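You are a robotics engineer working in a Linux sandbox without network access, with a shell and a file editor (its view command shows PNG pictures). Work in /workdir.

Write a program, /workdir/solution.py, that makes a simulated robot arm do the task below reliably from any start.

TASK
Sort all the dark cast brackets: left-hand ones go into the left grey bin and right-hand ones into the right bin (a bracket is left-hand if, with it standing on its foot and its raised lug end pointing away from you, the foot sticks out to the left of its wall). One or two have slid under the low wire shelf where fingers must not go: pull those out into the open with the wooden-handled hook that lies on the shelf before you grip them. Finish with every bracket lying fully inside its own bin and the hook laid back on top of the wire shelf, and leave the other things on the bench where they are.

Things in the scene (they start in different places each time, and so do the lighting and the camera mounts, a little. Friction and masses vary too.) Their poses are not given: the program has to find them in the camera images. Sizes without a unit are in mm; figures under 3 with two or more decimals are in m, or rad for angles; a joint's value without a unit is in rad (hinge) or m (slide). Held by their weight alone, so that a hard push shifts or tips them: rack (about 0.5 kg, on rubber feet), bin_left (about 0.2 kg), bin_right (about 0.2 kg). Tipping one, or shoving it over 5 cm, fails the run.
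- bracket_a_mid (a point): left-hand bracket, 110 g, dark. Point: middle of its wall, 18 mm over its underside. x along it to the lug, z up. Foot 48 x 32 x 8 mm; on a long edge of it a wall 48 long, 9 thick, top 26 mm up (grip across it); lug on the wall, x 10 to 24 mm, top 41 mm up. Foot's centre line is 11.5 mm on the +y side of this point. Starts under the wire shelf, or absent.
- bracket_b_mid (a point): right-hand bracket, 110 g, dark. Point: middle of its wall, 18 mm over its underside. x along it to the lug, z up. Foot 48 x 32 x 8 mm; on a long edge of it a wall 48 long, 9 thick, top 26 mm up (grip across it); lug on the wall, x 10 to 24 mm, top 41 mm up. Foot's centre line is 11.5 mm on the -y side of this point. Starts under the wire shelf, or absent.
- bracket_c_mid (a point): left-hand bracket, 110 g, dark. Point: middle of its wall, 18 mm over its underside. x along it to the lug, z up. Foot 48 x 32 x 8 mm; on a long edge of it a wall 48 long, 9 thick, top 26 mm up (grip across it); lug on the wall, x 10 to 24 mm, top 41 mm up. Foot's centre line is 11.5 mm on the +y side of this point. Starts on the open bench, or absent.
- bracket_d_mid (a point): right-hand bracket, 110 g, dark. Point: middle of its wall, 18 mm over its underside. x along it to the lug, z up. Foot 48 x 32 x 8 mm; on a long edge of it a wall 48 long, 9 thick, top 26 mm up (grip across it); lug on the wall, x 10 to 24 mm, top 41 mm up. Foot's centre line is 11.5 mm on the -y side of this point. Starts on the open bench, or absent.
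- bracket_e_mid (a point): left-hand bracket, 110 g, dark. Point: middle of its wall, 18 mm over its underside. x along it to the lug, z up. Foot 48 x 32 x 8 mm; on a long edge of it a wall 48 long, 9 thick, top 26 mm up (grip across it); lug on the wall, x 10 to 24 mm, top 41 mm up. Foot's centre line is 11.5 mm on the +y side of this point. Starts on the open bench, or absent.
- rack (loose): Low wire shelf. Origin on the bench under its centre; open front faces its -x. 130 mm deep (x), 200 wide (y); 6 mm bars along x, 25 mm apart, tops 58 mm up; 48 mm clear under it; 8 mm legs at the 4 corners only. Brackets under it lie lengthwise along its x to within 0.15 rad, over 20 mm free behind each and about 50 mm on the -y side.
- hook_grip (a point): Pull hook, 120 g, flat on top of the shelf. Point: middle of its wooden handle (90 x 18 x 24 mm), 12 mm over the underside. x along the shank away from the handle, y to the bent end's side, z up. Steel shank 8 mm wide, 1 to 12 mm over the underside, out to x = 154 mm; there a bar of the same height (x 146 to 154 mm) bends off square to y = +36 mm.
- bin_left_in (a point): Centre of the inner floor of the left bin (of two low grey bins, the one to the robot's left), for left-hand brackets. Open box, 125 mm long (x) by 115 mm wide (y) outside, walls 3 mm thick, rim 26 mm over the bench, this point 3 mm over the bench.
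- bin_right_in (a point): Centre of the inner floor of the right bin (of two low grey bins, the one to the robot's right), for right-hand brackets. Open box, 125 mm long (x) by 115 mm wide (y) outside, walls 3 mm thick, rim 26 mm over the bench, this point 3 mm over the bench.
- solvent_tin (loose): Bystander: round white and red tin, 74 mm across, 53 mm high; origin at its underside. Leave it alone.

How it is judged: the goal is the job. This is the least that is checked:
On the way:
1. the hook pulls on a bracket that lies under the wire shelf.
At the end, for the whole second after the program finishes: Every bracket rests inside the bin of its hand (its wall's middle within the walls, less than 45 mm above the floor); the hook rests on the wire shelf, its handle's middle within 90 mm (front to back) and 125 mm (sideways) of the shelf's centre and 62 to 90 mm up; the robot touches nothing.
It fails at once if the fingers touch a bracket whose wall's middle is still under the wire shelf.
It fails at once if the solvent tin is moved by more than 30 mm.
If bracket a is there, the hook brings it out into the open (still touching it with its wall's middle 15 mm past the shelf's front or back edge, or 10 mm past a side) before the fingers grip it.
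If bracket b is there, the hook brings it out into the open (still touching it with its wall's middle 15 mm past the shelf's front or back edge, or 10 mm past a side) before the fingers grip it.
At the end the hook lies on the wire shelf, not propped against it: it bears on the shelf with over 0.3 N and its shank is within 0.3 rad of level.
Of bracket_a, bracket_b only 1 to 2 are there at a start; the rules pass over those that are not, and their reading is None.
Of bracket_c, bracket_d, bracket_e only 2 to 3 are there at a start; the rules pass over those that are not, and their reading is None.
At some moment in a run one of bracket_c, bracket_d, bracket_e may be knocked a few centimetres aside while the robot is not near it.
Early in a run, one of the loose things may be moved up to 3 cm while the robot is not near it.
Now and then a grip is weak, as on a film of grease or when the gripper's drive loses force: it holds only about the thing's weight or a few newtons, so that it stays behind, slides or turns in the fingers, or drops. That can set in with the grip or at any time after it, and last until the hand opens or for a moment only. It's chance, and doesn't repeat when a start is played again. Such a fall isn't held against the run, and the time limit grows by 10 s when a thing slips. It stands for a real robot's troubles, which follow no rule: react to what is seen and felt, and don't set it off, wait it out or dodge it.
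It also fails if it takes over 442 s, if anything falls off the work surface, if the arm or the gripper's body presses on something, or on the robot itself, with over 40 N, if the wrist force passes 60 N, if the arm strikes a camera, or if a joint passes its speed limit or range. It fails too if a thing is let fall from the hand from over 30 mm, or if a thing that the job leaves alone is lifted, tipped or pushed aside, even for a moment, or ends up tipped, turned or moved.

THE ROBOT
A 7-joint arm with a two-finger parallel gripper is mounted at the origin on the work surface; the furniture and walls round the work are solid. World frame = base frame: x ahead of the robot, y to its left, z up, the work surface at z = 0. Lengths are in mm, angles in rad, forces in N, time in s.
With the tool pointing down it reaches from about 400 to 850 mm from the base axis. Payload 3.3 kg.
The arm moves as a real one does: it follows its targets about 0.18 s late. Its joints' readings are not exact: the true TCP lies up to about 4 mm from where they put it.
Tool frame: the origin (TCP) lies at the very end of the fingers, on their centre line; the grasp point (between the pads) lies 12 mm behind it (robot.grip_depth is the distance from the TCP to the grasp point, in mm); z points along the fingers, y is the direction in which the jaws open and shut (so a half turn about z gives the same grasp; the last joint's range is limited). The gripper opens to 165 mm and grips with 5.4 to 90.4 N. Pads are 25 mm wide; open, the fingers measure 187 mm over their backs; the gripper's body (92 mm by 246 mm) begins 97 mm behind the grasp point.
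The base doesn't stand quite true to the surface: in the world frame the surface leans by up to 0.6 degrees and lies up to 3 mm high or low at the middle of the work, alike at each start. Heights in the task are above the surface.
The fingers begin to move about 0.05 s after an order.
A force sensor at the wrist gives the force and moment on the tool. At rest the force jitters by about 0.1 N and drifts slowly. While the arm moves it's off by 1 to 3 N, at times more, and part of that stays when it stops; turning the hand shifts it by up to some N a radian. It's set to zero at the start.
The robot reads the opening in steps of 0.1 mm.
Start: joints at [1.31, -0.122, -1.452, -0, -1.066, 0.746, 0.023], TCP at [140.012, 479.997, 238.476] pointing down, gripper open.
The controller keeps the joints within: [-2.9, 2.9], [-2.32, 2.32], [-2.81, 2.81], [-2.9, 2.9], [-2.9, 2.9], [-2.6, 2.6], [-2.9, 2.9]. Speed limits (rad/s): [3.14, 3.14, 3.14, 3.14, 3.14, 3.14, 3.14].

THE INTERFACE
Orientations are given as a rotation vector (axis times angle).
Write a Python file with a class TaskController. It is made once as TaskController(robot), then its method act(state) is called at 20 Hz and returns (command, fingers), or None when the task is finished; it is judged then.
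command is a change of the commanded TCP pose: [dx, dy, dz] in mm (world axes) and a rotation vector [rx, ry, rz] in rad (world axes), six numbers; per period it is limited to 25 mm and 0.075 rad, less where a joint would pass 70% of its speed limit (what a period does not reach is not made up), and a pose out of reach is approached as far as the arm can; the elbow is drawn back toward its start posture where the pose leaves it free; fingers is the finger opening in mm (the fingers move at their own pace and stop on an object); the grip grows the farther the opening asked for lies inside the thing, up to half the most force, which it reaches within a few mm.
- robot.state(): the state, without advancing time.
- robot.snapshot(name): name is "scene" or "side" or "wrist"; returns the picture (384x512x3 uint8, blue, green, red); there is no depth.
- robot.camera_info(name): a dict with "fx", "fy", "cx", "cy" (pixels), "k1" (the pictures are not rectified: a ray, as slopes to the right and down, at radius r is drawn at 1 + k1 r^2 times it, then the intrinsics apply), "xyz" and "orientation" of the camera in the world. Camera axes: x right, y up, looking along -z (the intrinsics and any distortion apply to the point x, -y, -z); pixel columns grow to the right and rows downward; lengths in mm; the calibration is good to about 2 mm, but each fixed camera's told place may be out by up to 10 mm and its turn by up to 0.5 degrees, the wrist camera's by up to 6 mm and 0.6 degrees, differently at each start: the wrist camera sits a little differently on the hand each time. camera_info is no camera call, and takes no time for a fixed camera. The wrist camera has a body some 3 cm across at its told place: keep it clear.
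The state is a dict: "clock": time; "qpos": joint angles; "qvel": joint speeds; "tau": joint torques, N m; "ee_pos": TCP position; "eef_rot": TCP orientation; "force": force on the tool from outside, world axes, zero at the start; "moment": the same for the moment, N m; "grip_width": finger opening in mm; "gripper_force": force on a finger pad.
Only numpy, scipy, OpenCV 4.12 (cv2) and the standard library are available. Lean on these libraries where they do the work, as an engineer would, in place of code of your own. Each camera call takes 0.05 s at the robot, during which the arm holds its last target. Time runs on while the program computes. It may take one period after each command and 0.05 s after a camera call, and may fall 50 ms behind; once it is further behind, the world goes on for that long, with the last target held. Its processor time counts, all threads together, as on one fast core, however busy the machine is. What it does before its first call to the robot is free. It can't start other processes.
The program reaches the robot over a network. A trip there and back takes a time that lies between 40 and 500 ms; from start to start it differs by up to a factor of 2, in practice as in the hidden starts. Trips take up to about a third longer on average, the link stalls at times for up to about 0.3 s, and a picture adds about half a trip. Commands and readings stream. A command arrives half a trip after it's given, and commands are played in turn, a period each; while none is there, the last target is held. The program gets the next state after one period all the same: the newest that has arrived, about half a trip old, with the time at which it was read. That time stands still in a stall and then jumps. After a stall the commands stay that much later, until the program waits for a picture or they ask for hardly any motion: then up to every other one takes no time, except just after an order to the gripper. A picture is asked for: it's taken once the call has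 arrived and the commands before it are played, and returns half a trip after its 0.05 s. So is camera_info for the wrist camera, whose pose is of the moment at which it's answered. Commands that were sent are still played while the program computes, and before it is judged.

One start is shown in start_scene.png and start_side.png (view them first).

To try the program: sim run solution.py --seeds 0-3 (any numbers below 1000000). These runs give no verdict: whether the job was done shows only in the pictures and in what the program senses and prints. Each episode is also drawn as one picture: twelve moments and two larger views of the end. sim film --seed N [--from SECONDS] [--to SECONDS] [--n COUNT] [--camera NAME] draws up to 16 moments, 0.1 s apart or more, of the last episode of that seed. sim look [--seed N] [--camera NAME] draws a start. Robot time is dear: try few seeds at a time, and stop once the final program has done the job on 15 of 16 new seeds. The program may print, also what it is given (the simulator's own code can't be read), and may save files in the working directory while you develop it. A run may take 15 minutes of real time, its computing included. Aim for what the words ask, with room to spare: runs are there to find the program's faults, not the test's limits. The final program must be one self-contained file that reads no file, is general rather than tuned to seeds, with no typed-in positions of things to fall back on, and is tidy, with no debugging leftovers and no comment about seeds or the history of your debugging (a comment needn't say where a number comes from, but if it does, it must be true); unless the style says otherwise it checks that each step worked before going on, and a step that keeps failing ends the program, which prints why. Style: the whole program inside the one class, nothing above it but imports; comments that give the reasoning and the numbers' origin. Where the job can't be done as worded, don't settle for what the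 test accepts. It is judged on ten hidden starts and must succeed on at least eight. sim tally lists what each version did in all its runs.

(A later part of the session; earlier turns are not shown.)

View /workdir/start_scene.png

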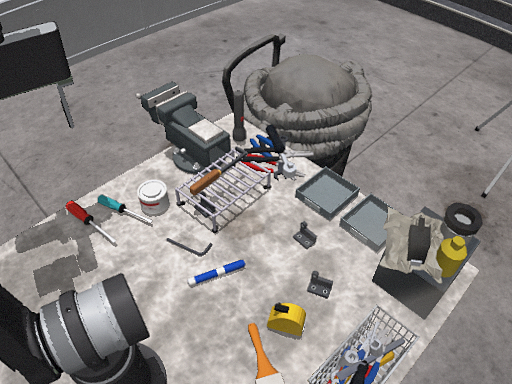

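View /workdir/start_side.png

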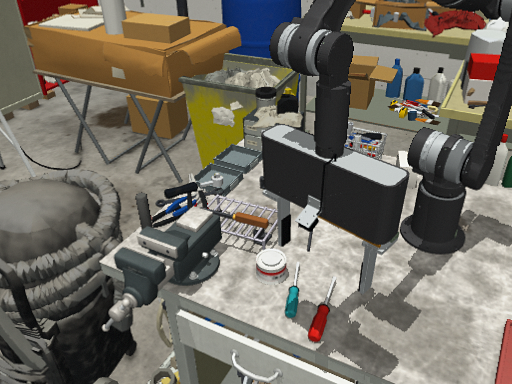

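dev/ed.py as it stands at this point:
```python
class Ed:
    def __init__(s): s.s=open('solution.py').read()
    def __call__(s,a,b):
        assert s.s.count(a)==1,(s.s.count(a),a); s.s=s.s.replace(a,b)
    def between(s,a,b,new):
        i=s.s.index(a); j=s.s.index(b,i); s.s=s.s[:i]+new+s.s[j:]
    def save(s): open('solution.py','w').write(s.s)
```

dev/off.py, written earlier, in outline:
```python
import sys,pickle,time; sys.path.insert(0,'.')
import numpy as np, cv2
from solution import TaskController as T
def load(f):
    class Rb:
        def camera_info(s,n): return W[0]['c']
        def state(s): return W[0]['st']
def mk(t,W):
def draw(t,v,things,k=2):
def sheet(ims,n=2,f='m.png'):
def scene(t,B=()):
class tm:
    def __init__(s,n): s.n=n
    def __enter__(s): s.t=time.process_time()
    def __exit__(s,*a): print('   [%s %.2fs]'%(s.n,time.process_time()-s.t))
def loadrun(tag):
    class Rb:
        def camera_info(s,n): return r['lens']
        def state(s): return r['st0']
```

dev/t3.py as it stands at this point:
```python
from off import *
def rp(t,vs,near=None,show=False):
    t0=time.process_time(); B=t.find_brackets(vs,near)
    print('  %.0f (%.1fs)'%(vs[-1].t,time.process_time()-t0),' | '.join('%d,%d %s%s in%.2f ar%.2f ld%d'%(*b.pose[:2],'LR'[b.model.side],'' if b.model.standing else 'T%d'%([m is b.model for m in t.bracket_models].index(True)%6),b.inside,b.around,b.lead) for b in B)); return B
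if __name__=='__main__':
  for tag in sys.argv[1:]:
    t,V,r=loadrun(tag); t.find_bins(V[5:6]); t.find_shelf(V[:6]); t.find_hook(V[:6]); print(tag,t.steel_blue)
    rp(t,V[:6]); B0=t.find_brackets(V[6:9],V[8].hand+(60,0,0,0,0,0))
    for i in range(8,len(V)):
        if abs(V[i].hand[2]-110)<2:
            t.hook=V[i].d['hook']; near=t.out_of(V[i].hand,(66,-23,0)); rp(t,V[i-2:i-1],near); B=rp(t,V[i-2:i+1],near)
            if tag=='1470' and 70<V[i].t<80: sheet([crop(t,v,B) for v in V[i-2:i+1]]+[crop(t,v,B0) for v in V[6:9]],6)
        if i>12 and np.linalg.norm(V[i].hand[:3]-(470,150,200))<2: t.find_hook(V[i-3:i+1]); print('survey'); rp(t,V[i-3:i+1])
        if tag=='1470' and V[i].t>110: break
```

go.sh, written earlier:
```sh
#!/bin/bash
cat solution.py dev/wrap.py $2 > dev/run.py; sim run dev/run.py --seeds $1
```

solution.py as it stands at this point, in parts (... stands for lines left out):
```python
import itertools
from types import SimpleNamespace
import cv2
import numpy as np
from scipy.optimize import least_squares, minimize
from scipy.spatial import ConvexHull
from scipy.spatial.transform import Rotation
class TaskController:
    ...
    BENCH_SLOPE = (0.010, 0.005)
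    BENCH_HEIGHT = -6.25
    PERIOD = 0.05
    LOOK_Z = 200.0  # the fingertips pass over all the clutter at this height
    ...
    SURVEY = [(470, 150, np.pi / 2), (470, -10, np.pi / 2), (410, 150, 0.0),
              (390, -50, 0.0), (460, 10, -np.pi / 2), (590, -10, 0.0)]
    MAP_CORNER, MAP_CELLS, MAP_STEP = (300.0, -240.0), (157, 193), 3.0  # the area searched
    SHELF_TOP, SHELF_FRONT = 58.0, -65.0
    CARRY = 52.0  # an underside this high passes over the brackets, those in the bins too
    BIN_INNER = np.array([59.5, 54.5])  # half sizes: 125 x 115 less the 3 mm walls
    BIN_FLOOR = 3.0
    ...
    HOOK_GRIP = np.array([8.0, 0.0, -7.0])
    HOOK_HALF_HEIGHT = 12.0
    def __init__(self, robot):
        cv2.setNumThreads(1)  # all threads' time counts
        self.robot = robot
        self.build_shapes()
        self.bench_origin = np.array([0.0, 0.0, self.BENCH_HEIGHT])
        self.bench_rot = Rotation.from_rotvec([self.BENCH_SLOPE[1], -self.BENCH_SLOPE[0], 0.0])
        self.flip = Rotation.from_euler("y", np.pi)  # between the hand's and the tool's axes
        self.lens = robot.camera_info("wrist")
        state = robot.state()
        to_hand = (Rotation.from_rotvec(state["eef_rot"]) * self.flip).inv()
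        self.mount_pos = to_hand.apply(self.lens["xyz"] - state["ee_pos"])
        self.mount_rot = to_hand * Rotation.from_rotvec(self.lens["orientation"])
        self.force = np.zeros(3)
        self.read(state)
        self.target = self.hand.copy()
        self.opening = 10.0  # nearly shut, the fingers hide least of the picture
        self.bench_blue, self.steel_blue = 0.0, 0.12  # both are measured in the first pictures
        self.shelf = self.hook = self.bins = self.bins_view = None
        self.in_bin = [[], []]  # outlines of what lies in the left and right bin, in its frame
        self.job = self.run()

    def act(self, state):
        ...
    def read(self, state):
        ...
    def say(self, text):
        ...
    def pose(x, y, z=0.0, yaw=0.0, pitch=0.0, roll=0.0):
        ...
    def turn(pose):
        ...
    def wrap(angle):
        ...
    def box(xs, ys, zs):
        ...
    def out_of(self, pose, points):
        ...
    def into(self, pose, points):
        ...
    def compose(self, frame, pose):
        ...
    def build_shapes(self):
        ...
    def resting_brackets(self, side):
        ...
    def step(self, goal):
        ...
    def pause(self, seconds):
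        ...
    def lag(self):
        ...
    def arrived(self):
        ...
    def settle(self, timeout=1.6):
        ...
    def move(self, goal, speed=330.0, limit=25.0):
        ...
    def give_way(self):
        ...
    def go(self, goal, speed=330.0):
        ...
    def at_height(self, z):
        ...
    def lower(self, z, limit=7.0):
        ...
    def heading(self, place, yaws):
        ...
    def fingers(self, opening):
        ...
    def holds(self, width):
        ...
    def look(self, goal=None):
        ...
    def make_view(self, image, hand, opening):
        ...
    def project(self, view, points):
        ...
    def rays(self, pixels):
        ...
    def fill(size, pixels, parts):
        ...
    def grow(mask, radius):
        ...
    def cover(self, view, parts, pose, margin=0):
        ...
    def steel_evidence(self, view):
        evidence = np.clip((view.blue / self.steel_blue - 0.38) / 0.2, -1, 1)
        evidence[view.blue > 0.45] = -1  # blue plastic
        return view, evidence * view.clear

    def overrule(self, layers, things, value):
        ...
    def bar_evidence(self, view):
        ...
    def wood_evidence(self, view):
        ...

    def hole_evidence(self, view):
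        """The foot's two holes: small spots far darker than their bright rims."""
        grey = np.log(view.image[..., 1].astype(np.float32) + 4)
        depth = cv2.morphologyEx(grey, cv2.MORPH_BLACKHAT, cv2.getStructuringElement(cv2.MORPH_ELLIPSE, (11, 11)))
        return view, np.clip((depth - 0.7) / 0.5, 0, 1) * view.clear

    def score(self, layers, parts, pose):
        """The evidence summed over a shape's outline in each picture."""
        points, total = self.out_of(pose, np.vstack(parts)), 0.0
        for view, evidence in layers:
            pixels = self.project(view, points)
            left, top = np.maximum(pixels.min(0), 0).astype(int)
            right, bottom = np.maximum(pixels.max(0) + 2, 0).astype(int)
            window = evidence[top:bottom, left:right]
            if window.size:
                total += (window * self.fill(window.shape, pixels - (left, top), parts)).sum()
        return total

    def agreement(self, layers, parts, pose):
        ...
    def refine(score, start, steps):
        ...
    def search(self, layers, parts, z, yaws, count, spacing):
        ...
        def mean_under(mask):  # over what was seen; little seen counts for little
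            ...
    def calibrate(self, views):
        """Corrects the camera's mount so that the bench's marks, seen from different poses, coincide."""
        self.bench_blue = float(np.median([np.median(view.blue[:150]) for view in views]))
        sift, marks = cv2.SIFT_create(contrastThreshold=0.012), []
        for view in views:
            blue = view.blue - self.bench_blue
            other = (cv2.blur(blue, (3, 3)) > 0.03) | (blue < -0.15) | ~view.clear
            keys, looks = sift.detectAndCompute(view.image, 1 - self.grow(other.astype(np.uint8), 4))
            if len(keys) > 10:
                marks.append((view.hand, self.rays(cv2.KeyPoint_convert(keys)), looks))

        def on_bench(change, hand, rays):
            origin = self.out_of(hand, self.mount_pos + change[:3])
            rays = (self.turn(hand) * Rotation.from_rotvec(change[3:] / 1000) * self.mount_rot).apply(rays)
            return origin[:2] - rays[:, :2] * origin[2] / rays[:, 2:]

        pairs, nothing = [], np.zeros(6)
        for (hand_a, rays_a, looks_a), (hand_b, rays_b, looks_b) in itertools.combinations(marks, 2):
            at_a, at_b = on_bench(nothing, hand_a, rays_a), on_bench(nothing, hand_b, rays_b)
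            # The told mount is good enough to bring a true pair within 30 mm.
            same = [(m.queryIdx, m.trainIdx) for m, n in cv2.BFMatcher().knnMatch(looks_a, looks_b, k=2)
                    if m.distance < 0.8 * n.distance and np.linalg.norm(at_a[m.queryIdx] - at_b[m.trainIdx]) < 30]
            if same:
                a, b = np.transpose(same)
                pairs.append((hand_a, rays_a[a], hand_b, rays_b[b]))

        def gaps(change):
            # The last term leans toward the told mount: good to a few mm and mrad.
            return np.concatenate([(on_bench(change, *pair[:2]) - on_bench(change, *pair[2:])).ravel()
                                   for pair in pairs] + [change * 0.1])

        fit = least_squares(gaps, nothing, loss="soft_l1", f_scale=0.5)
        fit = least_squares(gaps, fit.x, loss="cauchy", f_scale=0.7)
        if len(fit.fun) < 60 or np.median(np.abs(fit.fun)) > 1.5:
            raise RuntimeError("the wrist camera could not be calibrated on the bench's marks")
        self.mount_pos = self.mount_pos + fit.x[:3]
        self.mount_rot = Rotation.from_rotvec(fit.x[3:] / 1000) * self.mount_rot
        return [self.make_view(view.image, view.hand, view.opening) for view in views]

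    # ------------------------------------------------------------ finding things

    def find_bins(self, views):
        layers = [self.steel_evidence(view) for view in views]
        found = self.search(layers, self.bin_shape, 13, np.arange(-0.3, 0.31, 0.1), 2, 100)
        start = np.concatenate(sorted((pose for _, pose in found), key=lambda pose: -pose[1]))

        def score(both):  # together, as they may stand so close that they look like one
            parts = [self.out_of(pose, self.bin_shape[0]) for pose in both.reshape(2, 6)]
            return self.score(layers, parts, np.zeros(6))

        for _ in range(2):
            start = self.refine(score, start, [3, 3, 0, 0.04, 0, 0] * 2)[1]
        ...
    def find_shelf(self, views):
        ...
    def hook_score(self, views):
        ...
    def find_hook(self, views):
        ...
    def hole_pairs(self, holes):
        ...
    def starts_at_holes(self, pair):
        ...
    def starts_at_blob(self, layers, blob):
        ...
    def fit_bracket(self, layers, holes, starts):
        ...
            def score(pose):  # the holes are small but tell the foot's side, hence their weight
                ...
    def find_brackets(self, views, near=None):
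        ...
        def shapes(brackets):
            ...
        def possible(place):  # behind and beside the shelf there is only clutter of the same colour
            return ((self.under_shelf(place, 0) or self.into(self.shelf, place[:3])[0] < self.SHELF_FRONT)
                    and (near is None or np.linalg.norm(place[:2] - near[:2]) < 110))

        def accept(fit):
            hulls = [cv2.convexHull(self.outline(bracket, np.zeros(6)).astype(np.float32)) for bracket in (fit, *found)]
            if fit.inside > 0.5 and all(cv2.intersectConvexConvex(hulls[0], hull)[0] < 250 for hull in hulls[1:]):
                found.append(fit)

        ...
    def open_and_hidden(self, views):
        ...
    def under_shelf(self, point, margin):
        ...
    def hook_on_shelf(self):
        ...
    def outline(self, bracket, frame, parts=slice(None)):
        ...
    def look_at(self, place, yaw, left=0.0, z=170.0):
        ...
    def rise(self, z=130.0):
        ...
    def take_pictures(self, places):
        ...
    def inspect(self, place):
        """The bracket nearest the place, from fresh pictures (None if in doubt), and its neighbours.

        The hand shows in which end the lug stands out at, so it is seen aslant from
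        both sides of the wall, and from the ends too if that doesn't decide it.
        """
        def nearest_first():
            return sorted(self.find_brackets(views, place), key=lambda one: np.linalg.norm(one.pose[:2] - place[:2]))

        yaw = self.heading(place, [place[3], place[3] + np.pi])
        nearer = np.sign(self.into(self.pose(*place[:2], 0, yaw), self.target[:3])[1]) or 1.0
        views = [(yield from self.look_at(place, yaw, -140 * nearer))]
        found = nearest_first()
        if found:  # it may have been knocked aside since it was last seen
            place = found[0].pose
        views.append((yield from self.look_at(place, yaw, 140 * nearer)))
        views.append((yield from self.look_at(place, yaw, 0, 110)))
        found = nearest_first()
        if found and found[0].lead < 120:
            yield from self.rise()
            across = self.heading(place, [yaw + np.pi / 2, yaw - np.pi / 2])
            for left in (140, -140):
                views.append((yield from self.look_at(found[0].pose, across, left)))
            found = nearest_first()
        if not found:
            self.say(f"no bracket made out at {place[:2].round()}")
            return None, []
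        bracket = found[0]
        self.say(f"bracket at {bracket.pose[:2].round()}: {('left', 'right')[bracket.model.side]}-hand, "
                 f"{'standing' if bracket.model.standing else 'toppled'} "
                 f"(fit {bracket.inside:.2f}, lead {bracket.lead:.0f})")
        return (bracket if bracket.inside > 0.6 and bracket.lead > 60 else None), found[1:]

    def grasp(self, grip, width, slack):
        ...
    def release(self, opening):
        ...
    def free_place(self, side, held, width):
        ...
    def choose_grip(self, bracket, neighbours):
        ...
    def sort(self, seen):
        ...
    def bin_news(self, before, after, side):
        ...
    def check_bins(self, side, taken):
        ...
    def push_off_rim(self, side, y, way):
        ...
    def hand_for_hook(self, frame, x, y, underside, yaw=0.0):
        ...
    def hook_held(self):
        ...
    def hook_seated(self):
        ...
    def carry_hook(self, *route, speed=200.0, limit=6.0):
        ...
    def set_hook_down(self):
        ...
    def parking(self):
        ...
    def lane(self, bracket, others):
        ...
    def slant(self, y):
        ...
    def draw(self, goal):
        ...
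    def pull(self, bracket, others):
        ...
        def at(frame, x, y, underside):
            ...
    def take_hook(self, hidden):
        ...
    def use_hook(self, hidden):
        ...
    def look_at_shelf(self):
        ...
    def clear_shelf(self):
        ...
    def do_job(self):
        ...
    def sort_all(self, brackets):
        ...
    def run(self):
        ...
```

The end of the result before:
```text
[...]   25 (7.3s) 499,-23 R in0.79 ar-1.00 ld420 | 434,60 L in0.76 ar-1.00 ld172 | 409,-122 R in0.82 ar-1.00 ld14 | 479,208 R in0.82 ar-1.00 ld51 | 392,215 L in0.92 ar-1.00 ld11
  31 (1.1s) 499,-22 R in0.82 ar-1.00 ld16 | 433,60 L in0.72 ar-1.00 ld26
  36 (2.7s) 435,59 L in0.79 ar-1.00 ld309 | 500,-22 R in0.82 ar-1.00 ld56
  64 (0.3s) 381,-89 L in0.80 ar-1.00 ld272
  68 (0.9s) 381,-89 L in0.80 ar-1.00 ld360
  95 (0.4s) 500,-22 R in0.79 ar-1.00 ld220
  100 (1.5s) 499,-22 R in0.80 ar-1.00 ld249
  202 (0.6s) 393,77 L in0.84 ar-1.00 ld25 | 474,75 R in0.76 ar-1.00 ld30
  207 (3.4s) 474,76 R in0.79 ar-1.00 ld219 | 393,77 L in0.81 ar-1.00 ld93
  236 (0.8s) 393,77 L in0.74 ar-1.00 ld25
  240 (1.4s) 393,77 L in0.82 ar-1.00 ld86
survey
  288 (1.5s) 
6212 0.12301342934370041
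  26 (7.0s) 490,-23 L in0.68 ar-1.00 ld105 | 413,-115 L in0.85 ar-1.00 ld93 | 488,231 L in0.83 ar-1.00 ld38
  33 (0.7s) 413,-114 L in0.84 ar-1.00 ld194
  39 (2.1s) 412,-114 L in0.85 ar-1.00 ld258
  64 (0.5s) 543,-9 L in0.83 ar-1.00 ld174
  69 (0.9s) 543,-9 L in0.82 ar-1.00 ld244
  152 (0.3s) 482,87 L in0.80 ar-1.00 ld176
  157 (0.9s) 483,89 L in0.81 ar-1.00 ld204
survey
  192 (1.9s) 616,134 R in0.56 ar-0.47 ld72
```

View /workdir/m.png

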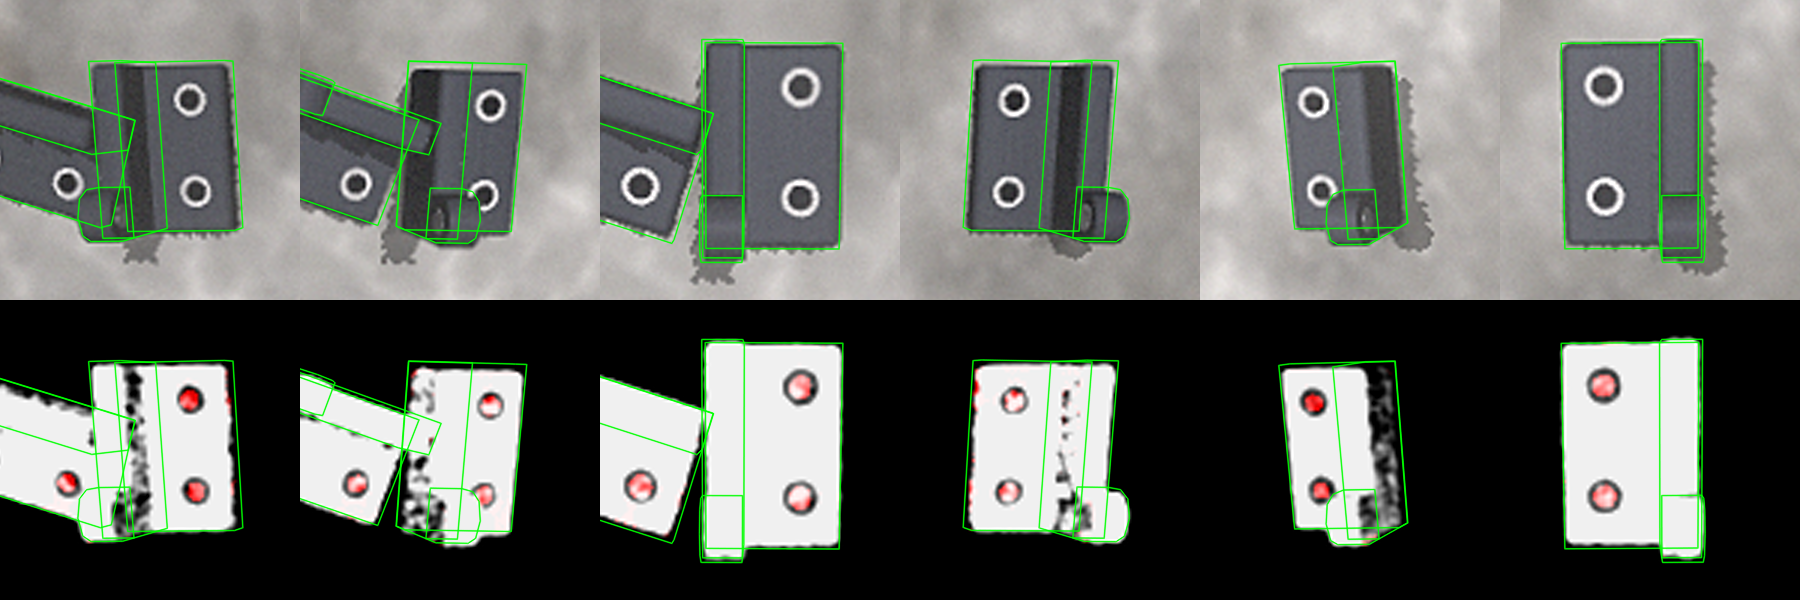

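```bash
cd /workdir; python3 - <<'E'
import sys; sys.path.insert(0,'dev')
from ed import Ed
rep=Ed()
rep("self.bench_blue, self.steel_blue = 0.0, 0.12  # both are","self.bench_grey, self.bench_blue, self.steel_blue = 120.0, 0.0, 0.12  # all are")
rep('''        self.bench_blue = float(''','''        self.bench_grey = float(np.median([np.percentile(view.image[:150, :, 1], 65) for view in views]))
        self.bench_blue = float(''')
rep('''        evidence[view.blue > 0.45] = -1  # blue plastic
''','''        # Faces turned from the lamp can lose their colour, but are darker than any shadow on the bench.
        dark = (0.32 - cv2.blur(view.image[..., 1], (2, 2)) / np.float32(self.bench_grey)) / 0.05
        evidence = np.maximum(evidence, np.clip(dark, -1, 0.6))
        evidence[np.abs(view.blue) > 0.45] = -1  # coloured plastic, wood
''')
rep.between('''        """The foot's two holes''',"    def score(",'''        """The foot's two holes: dark spots in a bright ring of 3.6 mm radius."""
        grey = np.log(view.image[..., 1].astype(np.float32) + 4)
        depth = cv2.morphologyEx(grey, cv2.MORPH_BLACKHAT, cv2.getStructuringElement(cv2.MORPH_ELLIPSE, (11, 11)))
        radius = np.hypot(*np.mgrid[-12:13, -12:13]) * view.pos[2] / self.lens["fx"]  # in mm on the bench
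        ring, beyond = np.abs(radius - 3.6) < 0.7, np.abs(radius - 6.0) < 0.7
        ringed = cv2.filter2D(grey, -1, ring / ring.sum() - beyond / beyond.sum()) > 0.3
        return view, np.clip((depth - 0.7) / 0.5, 0, 1) * self.grow(ringed.astype(np.uint8), 2) * view.clear

''')
rep('''            return ((self.under_shelf(place, 0) or self.into(self.shelf, place[:3])[0] < self.SHELF_FRONT)
''','''            return ((self.under_shelf(place, 0) or self.into(self.shelf, place[:3])[0] < self.SHELF_FRONT)
                    and (place[:2] > np.add(self.MAP_CORNER, 30)).all()
''')
rep('''            if fit.inside > 0.5 and all(''','''            # A neighbour that touches it fills up to a quarter of the band round it.
            if fit.inside > 0.5 and fit.around < -0.4 and all(
                    ''')
rep("bracket.lead > 60 else","bracket.lead > 80 else")
rep.save()
from off import *
for tag in ('1382','1470','5353','6212'):
    t,V,r=loadrun(tag); o=[]
    for v in V[:20]:
        m=(v.blue<0.015)&(v.blue>-.15)&v.clear; m=cv2.erode(m.astype(np.uint8),np.ones((7,7)))>0
        o.append(cv2.blur(v.image[...,1],(2,2))[m]/t.bench_grey)
    print(tag,t.bench_grey,np.percentile(np.concatenate(o),[.1,.5,2,5,50]))
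E
python3 dev/t3.py 1470 5353 1382 6212
```

```text
1382 118.0 [0.39 0.44 0.49 0.53 0.97]
1470 115.0 [0.37 0.52 0.57 0.63 0.98]
5353 136.0 [0.39 0.45 0.51 0.58 0.97]
6212 117.5 [0.42 0.47 0.55 0.63 0.98]
1470 0.11097443103790283
  24 (1.3s) 501,-10 L in0.62 ar-1.00 ld133 | 406,-114 R in0.72 ar-1.00 ld60 | 444,64 L in0.56 ar-1.00 ld72 | 490,203 R in0.78 ar-1.00 ld26 | 402,196 L in0.87 ar-1.00 ld2
  31 (0.3s) 406,-114 R in0.74 ar-1.00 ld201
  36 (0.5s) 406,-113 R in0.66 ar-1.00 ld283
  39 (0.3s) 444,63 L in0.70 ar-1.00 ld33 | 501,-10 L in0.61 ar-1.00 ld3
  44 (2.3s) 444,63 L in0.71 ar-0.53 ld96
survey
  55 (2.7s) 454,29 L in0.66 ar-1.00 ld107 | 443,65 L in0.64 ar-1.00 ld20 | 406,-114 R in0.70 ar-1.00 ld65 | 490,203 R in0.74 ar-1.00 ld27 | 402,197 L in0.87 ar-1.00 ld6
  61 (0.3s) 407,-114 R in0.74 ar-1.00 ld204
  67 (0.4s) 406,-114 R in0.64 ar-1.00 ld261
  71 (1.4s) 454,30 L in0.60 ar-1.00 ld64 | 443,65 L in0.64 ar-1.00 ld31 | 376,-36 LT5 in0.58 ar-0.77 ld8
  75 (0.8s) 455,29 L in0.67 ar-1.00 ld104 | 444,65 L in0.70 ar-1.00 ld32
survey
  86 (2.9s) 454,29 L in0.66 ar-1.00 ld113 | 443,65 L in0.64 ar-1.00 ld29 | 406,-114 R in0.71 ar-1.00 ld88 | 490,203 R in0.74 ar-1.00 ld25 | 403,197 L in0.86 ar-1.00 ld7
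  91 (0.3s) 406,-114 R in0.75 ar-1.00 ld210
  97 (0.5s) 406,-113 R in0.64 ar-1.00 ld248
  101 (1.5s) 454,31 L in0.60 ar-1.00 ld57 | 443,65 L in0.66 ar-1.00 ld17 | 378,-19 L in0.58 ar-0.89 ld4
  105 (0.8s) 455,29 L in0.68 ar-1.00 ld93 | 443,65 L in0.71 ar-1.00 ld31
5353 0.136151522397995
  23 (3.1s) 501,-28 L in0.83 ar-1.00 ld375 | 430,54 R in0.83 ar-1.00 ld66 | 495,221 L in0.83 ar-1.00 ld26 | 388,212 R in0.87 ar-0.99 ld12
  31 (0.5s) 501,-28 L in0.86 ar-1.00 ld26 | 430,55 R in0.81 ar-1.00 ld7 | 328,-40 RT4 in0.95 ar-0.75 ld7
  34 (0.4s) 501,-28 L in0.83 ar-1.00 ld579 | 430,55 R in0.83 ar-1.00 ld184 | 417,-58 L in0.85 ar-0.99 ld418
  56 (0.2s) 501,-27 L in0.82 ar-1.00 ld32 | 416,-58 L in0.86 ar-0.90 ld60
  61 (1.2s) 501,-28 L in0.85 ar-1.00 ld340 | 416,-58 L in0.88 ar-0.97 ld306
  94 (0.2s) 416,-59 L in0.85 ar-1.00 ld216
  99 (1.0s) 416,-58 L in0.85 ar-1.00 ld310
survey
  128 (1.1s) 495,221 L in0.82 ar-1.00 ld26 | 388,212 R in0.89 ar-0.99 ld6
  201 (0.3s) 504,91 L in0.83 ar-1.00 ld216 | 398,83 R in0.83 ar-1.00 ld15
  205 (1.0s) 505,92 L in0.83 ar-1.00 ld267 | 399,84 R in0.84 ar-1.00 ld274
  229 (0.3s) 400,84 R in0.83 ar-1.00 ld207
  233 (1.0s) 400,83 R in0.85 ar-1.00 ld285
survey
  263 (1.2s) 
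1382 0.16145506501197815
  25 (2.6s) 499,-23 R in0.79 ar-1.00 ld392 | 434,60 L in0.77 ar-1.00 ld161 | 409,-122 R in0.82 ar-1.00 ld7 | 479,208 R in0.82 ar-1.00 ld41 | 392,214 L in0.93 ar-1.00 ld17
  31 (0.8s) 499,-22 R in0.84 ar-1.00 ld16 | 434,60 L in0.73 ar-1.00 ld42
  36 (1.3s) 435,60 L in0.80 ar-1.00 ld324 | 500,-23 R in0.83 ar-1.00 ld37
  64 (0.3s) 381,-89 L in0.82 ar-1.00 ld280
  68 (0.5s) 381,-89 L in0.82 ar-1.00 ld354
  95 (0.3s) 500,-22 R in0.81 ar-1.00 ld213
  100 (1.2s) 499,-22 R in0.81 ar-1.00 ld250
  202 (0.4s) 393,76 L in0.86 ar-1.00 ld20 | 474,75 R in0.78 ar-1.00 ld27
  207 (0.8s) 474,76 R in0.80 ar-1.00 ld228 | 393,77 L in0.84 ar-1.00 ld70
  236 (0.7s) 393,78 L in0.78 ar-1.00 ld23
  240 (0.6s) 393,77 L in0.83 ar-1.00 ld43
survey
  288 (1.0s) 
6212 0.12300767004489899
  26 (2.5s) 490,-23 L in0.68 ar-1.00 ld105 | 413,-115 L in0.85 ar-1.00 ld91 | 487,231 L in0.85 ar-1.00 ld43
  33 (0.2s) 413,-114 L in0.83 ar-1.00 ld190
  39 (1.0s) 412,-114 L in0.84 ar-1.00 ld224
  64 (0.3s) 544,-9 L in0.83 ar-1.00 ld148
  69 (0.6s) 543,-9 L in0.83 ar-1.00 ld226
  152 (0.3s) 482,87 L in0.81 ar-1.00 ld166
  157 (0.6s) 483,88 L in0.81 ar-1.00 ld214
survey
  192 (1.6s)
```

```bash
cd /workdir; python3 - <<'E'
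import sys; sys.path.insert(0,'dev')
from ed import Ed
rep=Ed()
rep("self.bench_grey, self.bench_blue, self.steel_blue = 120.0, 0.0, 0.12","self.too_dark, self.bench_blue, self.steel_blue = 40.0, 0.0, 0.12")
rep('''        self.bench_grey = float(np.median([np.percentile(view.image[:150, :, 1], 65) for view in views]))
''','')
rep("dark = (0.32 - cv2.blur(view.image[..., 1], (2, 2)) / np.float32(self.bench_grey)) / 0.05","dark = (1 - view.image[..., 1] / np.float32(self.too_dark)) / 0.12")
rep("sift, marks = cv2.SIFT_create(contrastThreshold=0.012), []","sift, marks, greys = cv2.SIFT_create(contrastThreshold=0.012), [], []")
rep('''            keys, looks = sift.detectAndCompute(view.image, 1 - self.grow(other.astype(np.uint8), 4))
''','''            bench = 1 - self.grow(other.astype(np.uint8), 4)
            greys.append(view.image[..., 1][bench > 0])
            keys, looks = sift.detectAndCompute(view.image, bench)
''')
rep('''
        def on_bench(''','''        shadow, lit = np.percentile(np.concatenate(greys), [0.5, 65])
        self.too_dark = min(0.85 * shadow, 0.41 * lit)

        def on_bench(''')
rep('''        """Corrects the camera's mount so that the bench's marks, seen from different poses, coincide."""''','''        """Takes the bench's colour, and corrects the camera's mount so that the bench's marks coincide."""''')
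rep("fit.inside > 0.5 and fit.around","fit.inside > 0.45 and fit.around")
rep("bracket.inside > 0.6 and","bracket.inside > 0.55 and")
rep.save()
E
python3 dev/t3.py 1470 5353 | cut -c1-170; time dev/go.sh 9,10,12
```

```text
1470 0.11096523702144623
  24 (2.9s) 501,-10 L in0.65 ar-1.00 ld137 | 406,-114 R in0.74 ar-1.00 ld80 | 444,64 L in0.61 ar-1.00 ld72 | 490,203 R in0.78 ar-1.00 ld26 | 402,196 L in0.89 ar-1.00 ld2
  31 (0.3s) 406,-114 R in0.76 ar-1.00 ld202
  36 (0.5s) 406,-114 R in0.66 ar-1.00 ld258
  39 (0.4s) 444,63 L in0.73 ar-1.00 ld44 | 501,-10 L in0.66 ar-1.00 ld3
  44 (2.5s) 443,64 L in0.75 ar-0.52 ld96
survey
  55 (2.7s) 454,29 L in0.70 ar-1.00 ld116 | 443,65 L in0.68 ar-1.00 ld42 | 406,-114 R in0.74 ar-1.00 ld85 | 490,203 R in0.74 ar-1.00 ld27 | 402,197 L in0.88 ar-1.00 ld8
  61 (0.3s) 407,-114 R in0.76 ar-1.00 ld185
  67 (0.5s) 406,-114 R in0.66 ar-1.00 ld265
  71 (1.6s) 454,30 L in0.69 ar-1.00 ld75 | 443,65 L in0.72 ar-1.00 ld20 | 378,-19 L in0.58 ar-0.89 ld5
  75 (0.9s) 455,29 L in0.71 ar-1.00 ld100 | 444,65 L in0.74 ar-1.00 ld39
survey
  86 (2.8s) 454,29 L in0.70 ar-1.00 ld104 | 443,65 L in0.69 ar-1.00 ld29 | 406,-114 R in0.74 ar-1.00 ld67 | 490,203 R in0.74 ar-1.00 ld25 | 403,197 L in0.88 ar-1.00 ld9
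  91 (0.3s) 406,-114 R in0.77 ar-1.00 ld196
  97 (0.5s) 406,-114 R in0.67 ar-1.00 ld259
  101 (1.6s) 454,30 L in0.70 ar-1.00 ld64 | 443,65 L in0.74 ar-1.00 ld28 | 378,-19 L in0.58 ar-0.89 ld4
  105 (0.9s) 455,29 L in0.72 ar-1.00 ld103 | 443,65 L in0.75 ar-1.00 ld30
5353 0.13613814115524292
  23 (3.1s) 501,-28 L in0.83 ar-1.00 ld364 | 430,54 R in0.83 ar-1.00 ld76 | 495,221 L in0.83 ar-1.00 ld23 | 388,212 R in0.86 ar-0.99 ld9
  31 (0.7s) 501,-28 L in0.86 ar-1.00 ld26 | 430,55 R in0.81 ar-1.00 ld7 | 328,-40 RT4 in0.95 ar-0.75 ld7
  34 (0.6s) 501,-28 L in0.83 ar-1.00 ld579 | 430,54 R in0.84 ar-1.00 ld176 | 417,-58 L in0.85 ar-0.99 ld414
  56 (0.3s) 501,-27 L in0.82 ar-1.00 ld32 | 416,-58 L in0.86 ar-0.90 ld60
  61 (1.7s) 501,-28 L in0.85 ar-1.00 ld340 | 416,-58 L in0.87 ar-0.97 ld305
  94 (0.3s) 416,-59 L in0.85 ar-1.00 ld216
  99 (1.3s) 416,-58 L in0.85 ar-1.00 ld310
survey
  128 (1.4s) 496,221 L in0.83 ar-1.00 ld22 | 388,212 R in0.88 ar-0.99 ld15
  201 (0.4s) 504,91 L in0.84 ar-1.00 ld210 | 398,83 R in0.83 ar-1.00 ld15
  205 (1.2s) 505,93 L in0.82 ar-1.00 ld247 | 399,84 R in0.83 ar-1.00 ld247
  229 (0.3s) 400,84 R in0.83 ar-1.00 ld211
  233 (1.0s) 400,83 R in0.85 ar-1.00 ld283
survey
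  263 (0.9s) 
seed 9: ran (429.74 s, 28.63 s of it while the program computed)
  peaks (forces smoothed over 0.04 s; joint_speed as a share of its limit): {'wrist_N': 23.14, 'joint_speed': 0.53}
  printed:
    tag 1470 [138.98771904 479.55742224 235.85903778]
    mount [ 2.7  1.1 -4. ] [ 8.8 11.5  1.1]
      24.3 s    shelf [471.27 214.67   1.66]
      24.3 s    hook [411.9  218.83  70.     0.22   0.     0.  ]
      24.3 s  3 in the open, 2 under the shelf
      37.9 s  bracket at [502. -10.]: left-hand, standing (fit 0.65, lead 239)
      43.7 s    lower 13.0 -> 13.3
      44.7 s    closed w 8.8 f 45.2
      53.9 s    lower 15.0 -> 16.0
      58.0 s  1 in the left bin
      64.3 s  bracket at [ 406. -114.]: right-hand, standing (fit 0.67, lead 273)
      69.6 s    lower 13.0 -> 13.4
      70.6 s    closed w 8.8 f 45.1
      80.0 s    lower 15.0 -> 16.0
      84.1 s  1 in the right bin
      92.1 s  bracket at [445.  64.]: left-hand, standing (fit 0.65, lead 158)
      97.4 s    lower 13.0 -> 13.3
      98.4 s    closed w 8.8 f 45.2
     105.7 s    lower 15.0 -> 48.9
     105.7 s  the bracket met something in the bin: taking it back
     115.3 s    lower 12.0 -> 13.0
     130.7 s    shelf [471.39 214.65   1.66]
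     130.7 s    hook [411.69 218.69  70.     0.22   0.     0.  ]
     130.7 s  1 in the open, 2 under the shelf
     141.6 s  bracket at [444.  65.]: left-hand, standing (fit 0.67, lead 140)
     146.7 s    lower 13.0 -> 13.3
     147.7 s    closed w 8.8 f 45.1
     154.9 s    lower 15.0 -> 48.7
     154.9 s  the bracket met something in the bin: taking it back
     164.7 s    lower 12.0 -> 13.0
     180.3 s    shelf [471.4  214.72   1.66]
     180.3 s    hook [412.38 218.64  70.     0.23   0.     0.  ]
     180.3 s  1 in the open, 2 under the shelf
     191.3 s  bracket at [444.  65.]: left-hand, standing (fit 0.66, lead 137)
     196.4 s    lower 13.0 -> 13.3
     197.4 s    closed w 8.8 f 45.2
     204.5 s    lower 15.0 -> 48.8
     204.5 s  the bracket met something in the bin: taking it back
     214.3 s    lower 12.0 -> 13.0
     230.0 s    shelf [471.4  214.73   1.66]
     230.0 s    hook [411.69 218.69  70.     0.22   0.     0.  ]
     230.0 s  1 in the open, 2 under the shelf
     240.4 s  bracket at [443.  64.]: left-hand, standing (fit 0.68, lead 176)
     245.5 s    lower 13.0 -> 13.3
     246.5 s    closed w 8.8 f 45.2
     253.8 s    lower 15.0 -> 48.8
     253.8 s  the bracket met something in the bin: taking it back
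     263.5 s    lower 12.0 -> 13.0
     279.2 s    shelf [471.4  215.04   1.66]
     279.2 s    hook [412.4  218.43  70.     0.23   0.     0.  ]
     279.2 s  1 in the open, 2 under the shelf
     289.6 s  bracket at [443.  64.]: left-hand, standing (fit 0.66, lead 133)
     294.9 s    lower 13.0 -> 13.2
     295.9 s    closed w 8.8 f 45.2
     303.1 s    lower 15.0 -> 48.8
     303.1 s  the bracket met something in the bin: taking it back
     312.6 s    lower 12.0 -> 13.0
     328.3 s    shelf [471.29 214.98   1.66]
     328.3 s    hook [412.58 219.07  70.     0.22   0.     0.  ]
     328.3 s  1 in the open, 2 under the shelf
     339.4 s  bracket at [442.  64.]: left-hand, standing (fit 0.67, lead 168)
     344.5 s    lower 13.0 -> 13.3
     345.5 s    closed w 8.8 f 45.2
     352.6 s    lower 15.0 -> 48.8
     352.6 s  the bracket met something in the bin: taking it back
     362.4 s    lower 12.0 -> 13.0
     377.5 s    shelf [471.73 214.82   1.66]
     377.5 s    hook [413.16 219.14  70.     0.22   0.     0.  ]
     377.5 s  1 in the open, 2 under the shelf
     389.3 s  bracket at [442.  64.]: left-hand, standing (fit 0.68, lead 152)
     394.5 s    lower 13.0 -> 13.2
     395.4 s    closed w 8.8 f 45.2
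     402.5 s    lower 15.0 -> 48.8
     402.5 s  the bracket met something in the bin: taking it back
     412.4 s    lower 12.0 -> 13.0
     428.1 s  stopped: a bracket could not be sorted
seed 10: ran (333.06 s, 38.06 s of it while the program computed)
  peaks (forces smoothed over 0.04 s; joint_speed as a share of its limit): {'wrist_N': 12.55, 'joint_speed': 0.55}
  printed:
    tag 5829 [138.99002596 479.55932323 235.86453468]
    mount [ 4.2 -2.7  0.9] [-1.3  2.3  2.6]
      22.8 s    shelf [472.12 211.84   1.56]
      22.8 s    hook [428.7  213.31  70.     0.11   0.     0.  ]
      22.8 s  2 in the open, 2 under the shelf
      34.5 s  bracket at [434.  62.]: left-hand, standing (fit 0.83, lead 224)
      39.0 s    lower 13.0 -> 13.3
      39.8 s    closed w 8.8 f 45.2
      48.0 s    lower 15.0 -> 16.1
      51.7 s  1 in the left bin
      58.1 s  bracket at [ 412. -101.]: left-hand, standing (fit 0.84, lead 201)
      62.7 s    lower 13.0 -> 13.2
      63.6 s    closed w 8.8 f 45.2
      74.2 s    lower 15.0 -> 16.0
      77.8 s  2 in the left bin
      86.8 s    shelf [472.46 212.18   1.57]
      86.8 s    hook [429.66 213.17  70.     0.11   0.     0.  ]
      86.8 s  2 under the shelf, hook on the shelf
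      97.2 s  bracket at [536. -19.]: right-hand, standing (fit 0.85, lead 224)
     102.5 s    lower 13.0 -> 13.4
     103.3 s    closed w 8.8 f 45.2
     111.6 s    lower 15.0 -> 16.1
     115.4 s  1 in the right bin
     124.9 s    shelf [472.3  211.7    1.57]
     124.9 s    hook [428.65 213.25  70.     0.11   0.     0.  ]
     124.9 s  0 in the open, 2 under the shelf
     136.3 s    shelf [472.33 212.33   1.57]
     136.3 s    hook [429.42 213.11  70.     0.11   0.     0.  ]
     136.3 s  2 under the shelf, hook on the shelf
     144.4 s    lower 63.0 -> 63.4
     145.3 s    closed w 17.9 f 21.3
     148.7 s  pulling out the bracket at [394. 214.]
     148.7 s    in shelf: [-24.8  54.1] [26.8 91.7] side 1 in 0.86 lead 187
     148.7 s    in shelf: [-27.9 -38.2] [21.6 -3.8] side 0 in 0.85 lead 67
     154.8 s    lower 4.0 -> 5.8
     156.2 s  the hook snagged
     157.8 s    lower 4.0 -> 5.8
     168.3 s    shelf [472.81 212.03   1.57]
     168.3 s    hook [459.65 -18.61  12.     1.57   0.     0.  ]
     173.6 s    hook [459.54 -19.42  12.     1.58   0.     0.  ]
     173.6 s  2 under the shelf, hook off the shelf
     182.5 s    lower 5.0 -> 5.3
     183.4 s    closed w 17.8 f 45.1
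     184.1 s  pulling out the bracket at [394. 214.]
     184.1 s    in shelf: [-24.8  54.8] [26.7 92.3] side 1 in 0.87 lead 396
     184.1 s    in shelf: [-27.8 -36.7] [21.5 -2.7] side 0 in 0.85 lead 102
     188.4 s    lower 4.0 -> 5.0
     189.9 s  the hook snagged
     191.5 s    lower 4.0 -> 5.0
     201.9 s    shelf [472.39 212.51   1.57]
     201.9 s    hook [459.35 -18.6   12.     1.57   0.     0.  ]
     208.2 s    hook [459.56 -18.77  12.     1.57   0.     0.  ]
     208.2 s  2 under the shelf, hook off the shelf
     216.5 s    lower 5.0 -> 5.3
     217.4 s    closed w 17.8 f 45.2
     218.1 s  pulling out the bracket at [394. 214.]
     218.1 s    in shelf: [-24.7  54.7] [26.5 91.7] side 1 in 0.88 lead 387
     218.1 s    in shelf: [-28.5 -37.9] [21.5 -2.7] side 0 in 0.83 lead 109
     222.4 s    lower 4.0 -> 5.0
     224.0 s  the hook snagged
     225.6 s    lower 4.0 -> 5.0
     236.1 s    shelf [472.56 212.34   1.57]
     236.1 s    hook [458.25 -18.38  12.     1.57   0.     0.  ]
     242.3 s    hook [458.4  -18.38  12.     1.57   0.     0.  ]
     242.3 s  2 under the shelf, hook off the shelf
     250.7 s    lower 5.0 -> 5.4
     251.6 s    closed w 17.8 f 45.2
     252.3 s  pulling out the bracket at [394. 214.]
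     252.3 s    in shelf: [-24.8  54.5] [26.8 92. ] side 1 in 0.88 lead 370
     252.3 s    in shelf: [-28.3 -37.1] [21.2 -2.8] side 0 in 0.85 lead 100
     256.5 s    lower 4.0 -> 5.0
     258.1 s  the hook snagged
     259.7 s    lower 4.0 -> 5.0
     270.1 s    shelf [472.89 212.33   1.57]
     270.1 s    hook [458.65 -18.47  12.     1.57   0.     0.  ]
     276.4 s    hook [458.71 -18.93  12.     1.57   0.     0.  ]
     276.4 s  2 under the shelf, hook off the shelf
     285.4 s    lower 5.0 -> 5.3
     286.3 s    closed w 17.8 f 45.2
     287.0 s  pulling out the bracket at [394. 214.]
     287.0 s    in shelf: [-25.3  54.6] [26.4 92.4] side 1 in 0.87 lead 403
     287.0 s    in shelf: [-27.6 -36.7] [21.6 -3. ] side 0 in 0.84 lead 126
     291.5 s    lower 4.0 -> 5.0
     293.0 s  the hook snagged
     294.6 s    lower 4.0 -> 5.0
     305.0 s    shelf [472.81 212.98   1.57]
     305.0 s    hook [458.28 -17.71  12.     1.57   0.     0.  ]
     311.6 s    hook [458.37 -18.6   12.     1.57   0.     0.  ]
     311.6 s  2 under the shelf, hook off the shelf
     321.0 s    lower 5.0 -> 5.3
     322.0 s    closed w 17.8 f 45.1
     322.7 s  pulling out the bracket at [394. 214.]
     322.7 s    in shelf: [-25.5  54.9] [25.6 91.8] side 1 in 0.88 lead 412
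     322.7 s    in shelf: [-28.3 -37.3] [21.  -3.1] side 0 in 0.84 lead 94
     327.0 s    lower 4.0 -> 5.0
     328.5 s  the hook snagged
     330.2 s    lower 4.0 -> 5.0
     331.3 s  stopped: the work with the hook keeps failing
seed 12: ran (309.7 s, 35.08 s of it while the program computed)
  peaks (forces smoothed over 0.04 s; joint_speed as a share of its limit): {'wrist_N': 18.37, 'joint_speed': 0.54}
  printed:
    tag 22820 [138.98999443 479.56131914 235.86912734]
    mount [-1.6  0.2 -5.6] [0.6 0.1 7.1]
      23.4 s    shelf [462.04 230.92   1.57]
      23.4 s    hook [416.51 226.15  70.     6.1    0.     0.  ]
      23.4 s  2 in the open, 2 under the shelf
      37.4 s  bracket at [435.  64.]: right-hand, standing (fit 0.76, lead 228)
      42.2 s    lower 13.0 -> 13.3
      43.1 s    closed w 8.8 f 45.1
      52.1 s    lower 15.0 -> 22.0
      55.8 s  1 in the right bin
      63.8 s  bracket at [ 404. -126.]: left-hand, standing (fit 0.79, lead 223)
      69.0 s    lower 13.0 -> 13.4
      69.9 s    closed w 8.8 f 45.2
      79.5 s    lower 15.0 -> 16.0
      83.3 s  1 in the left bin
      92.7 s    shelf [462.33 231.87   1.57]
      92.7 s    hook [417.52 225.77  70.     6.1    0.     0.  ]
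      92.7 s  2 under the shelf, hook on the shelf
     109.2 s  bracket at [574.  -0.]: left-hand, standing (fit 0.82, lead 123)
     112.8 s    lower 5.0 -> 25.7
     112.8 s  no grip: stopped at z = 26, opening 63.9
     123.3 s    shelf [462.18 230.9    1.57]
     123.3 s    hook [416.63 226.39  70.     6.1    0.     0.  ]
     123.3 s  1 in the open, 2 under the shelf
     140.1 s  bracket at [574.  -0.]: left-hand, standing (fit 0.82, lead 161)
     143.8 s    lower 5.0 -> 25.7
     143.8 s  no grip: stopped at z = 26, opening 63.9
     154.2 s    shelf [462.09 230.82   1.57]
     154.2 s    hook [416.65 226.43  70.     6.1    0.     0.  ]
     154.2 s  1 in the open, 2 under the shelf
     170.6 s  bracket at [574.  -0.]: left-hand, standing (fit 0.83, lead 158)
     174.1 s    lower 5.0 -> 25.7
     174.1 s  no grip: stopped at z = 26, opening 63.9
     184.4 s    shelf [462.15 230.89   1.57]
     184.4 s    hook [416.49 226.19  70.     6.1    0.     0.  ]
     184.4 s  1 in the open, 2 under the shelf
     200.9 s  bracket at [574.  -0.]: left-hand, standing (fit 0.83, lead 121)
     204.5 s    lower 5.0 -> 25.7
     204.5 s  no grip: stopped at z = 26, opening 63.9
     214.9 s    shelf [462.16 230.82   1.57]
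     214.9 s    hook [416.65 226.26  70.     6.1    0.     0.  ]
     214.9 s  1 in the open, 2 under the shelf
     232.9 s  bracket at [575.  -0.]: left-hand, standing (fit 0.83, lead 124)
     236.4 s    lower 5.0 -> 25.7
     236.4 s  no grip: stopped at z = 26, opening 63.9
     246.9 s    shelf [462.06 230.88   1.57]
     246.9 s    hook [416.39 226.2   70.     6.1    0.     0.  ]
     246.9 s  1 in the open, 2 under the shelf
     263.6 s  bracket at [574.  -0.]: left-hand, standing (fit 0.83, lead 137)
     267.1 s    lower 5.0 -> 25.7
     267.1 s  no grip: stopped at z = 26, opening 63.9
     277.4 s    shelf [462.15 230.95   1.57]
     277.4 s    hook [416.62 226.32  70.     6.1    0.     0.  ]
     277.4 s  1 in the open, 2 under the shelf
     294.2 s  bracket at [574.  -0.]: left-hand, standing (fit 0.83, lead 150)
     297.8 s    lower 5.0 -> 25.7
     297.8 s  no grip: stopped at z = 26, opening 63.9
     308.1 s  stopped: a bracket could not be sorted
seed 9 drawn, picture: /workdir/pics/film_11_9.png
seed 10 drawn, picture: /workdir/pics/film_11_10.png
seed 12 drawn, picture: /workdir/pics/film_11_12.png
3 run

real	11m36.534s
user	0m0.064s
sys	0m0.022s
```

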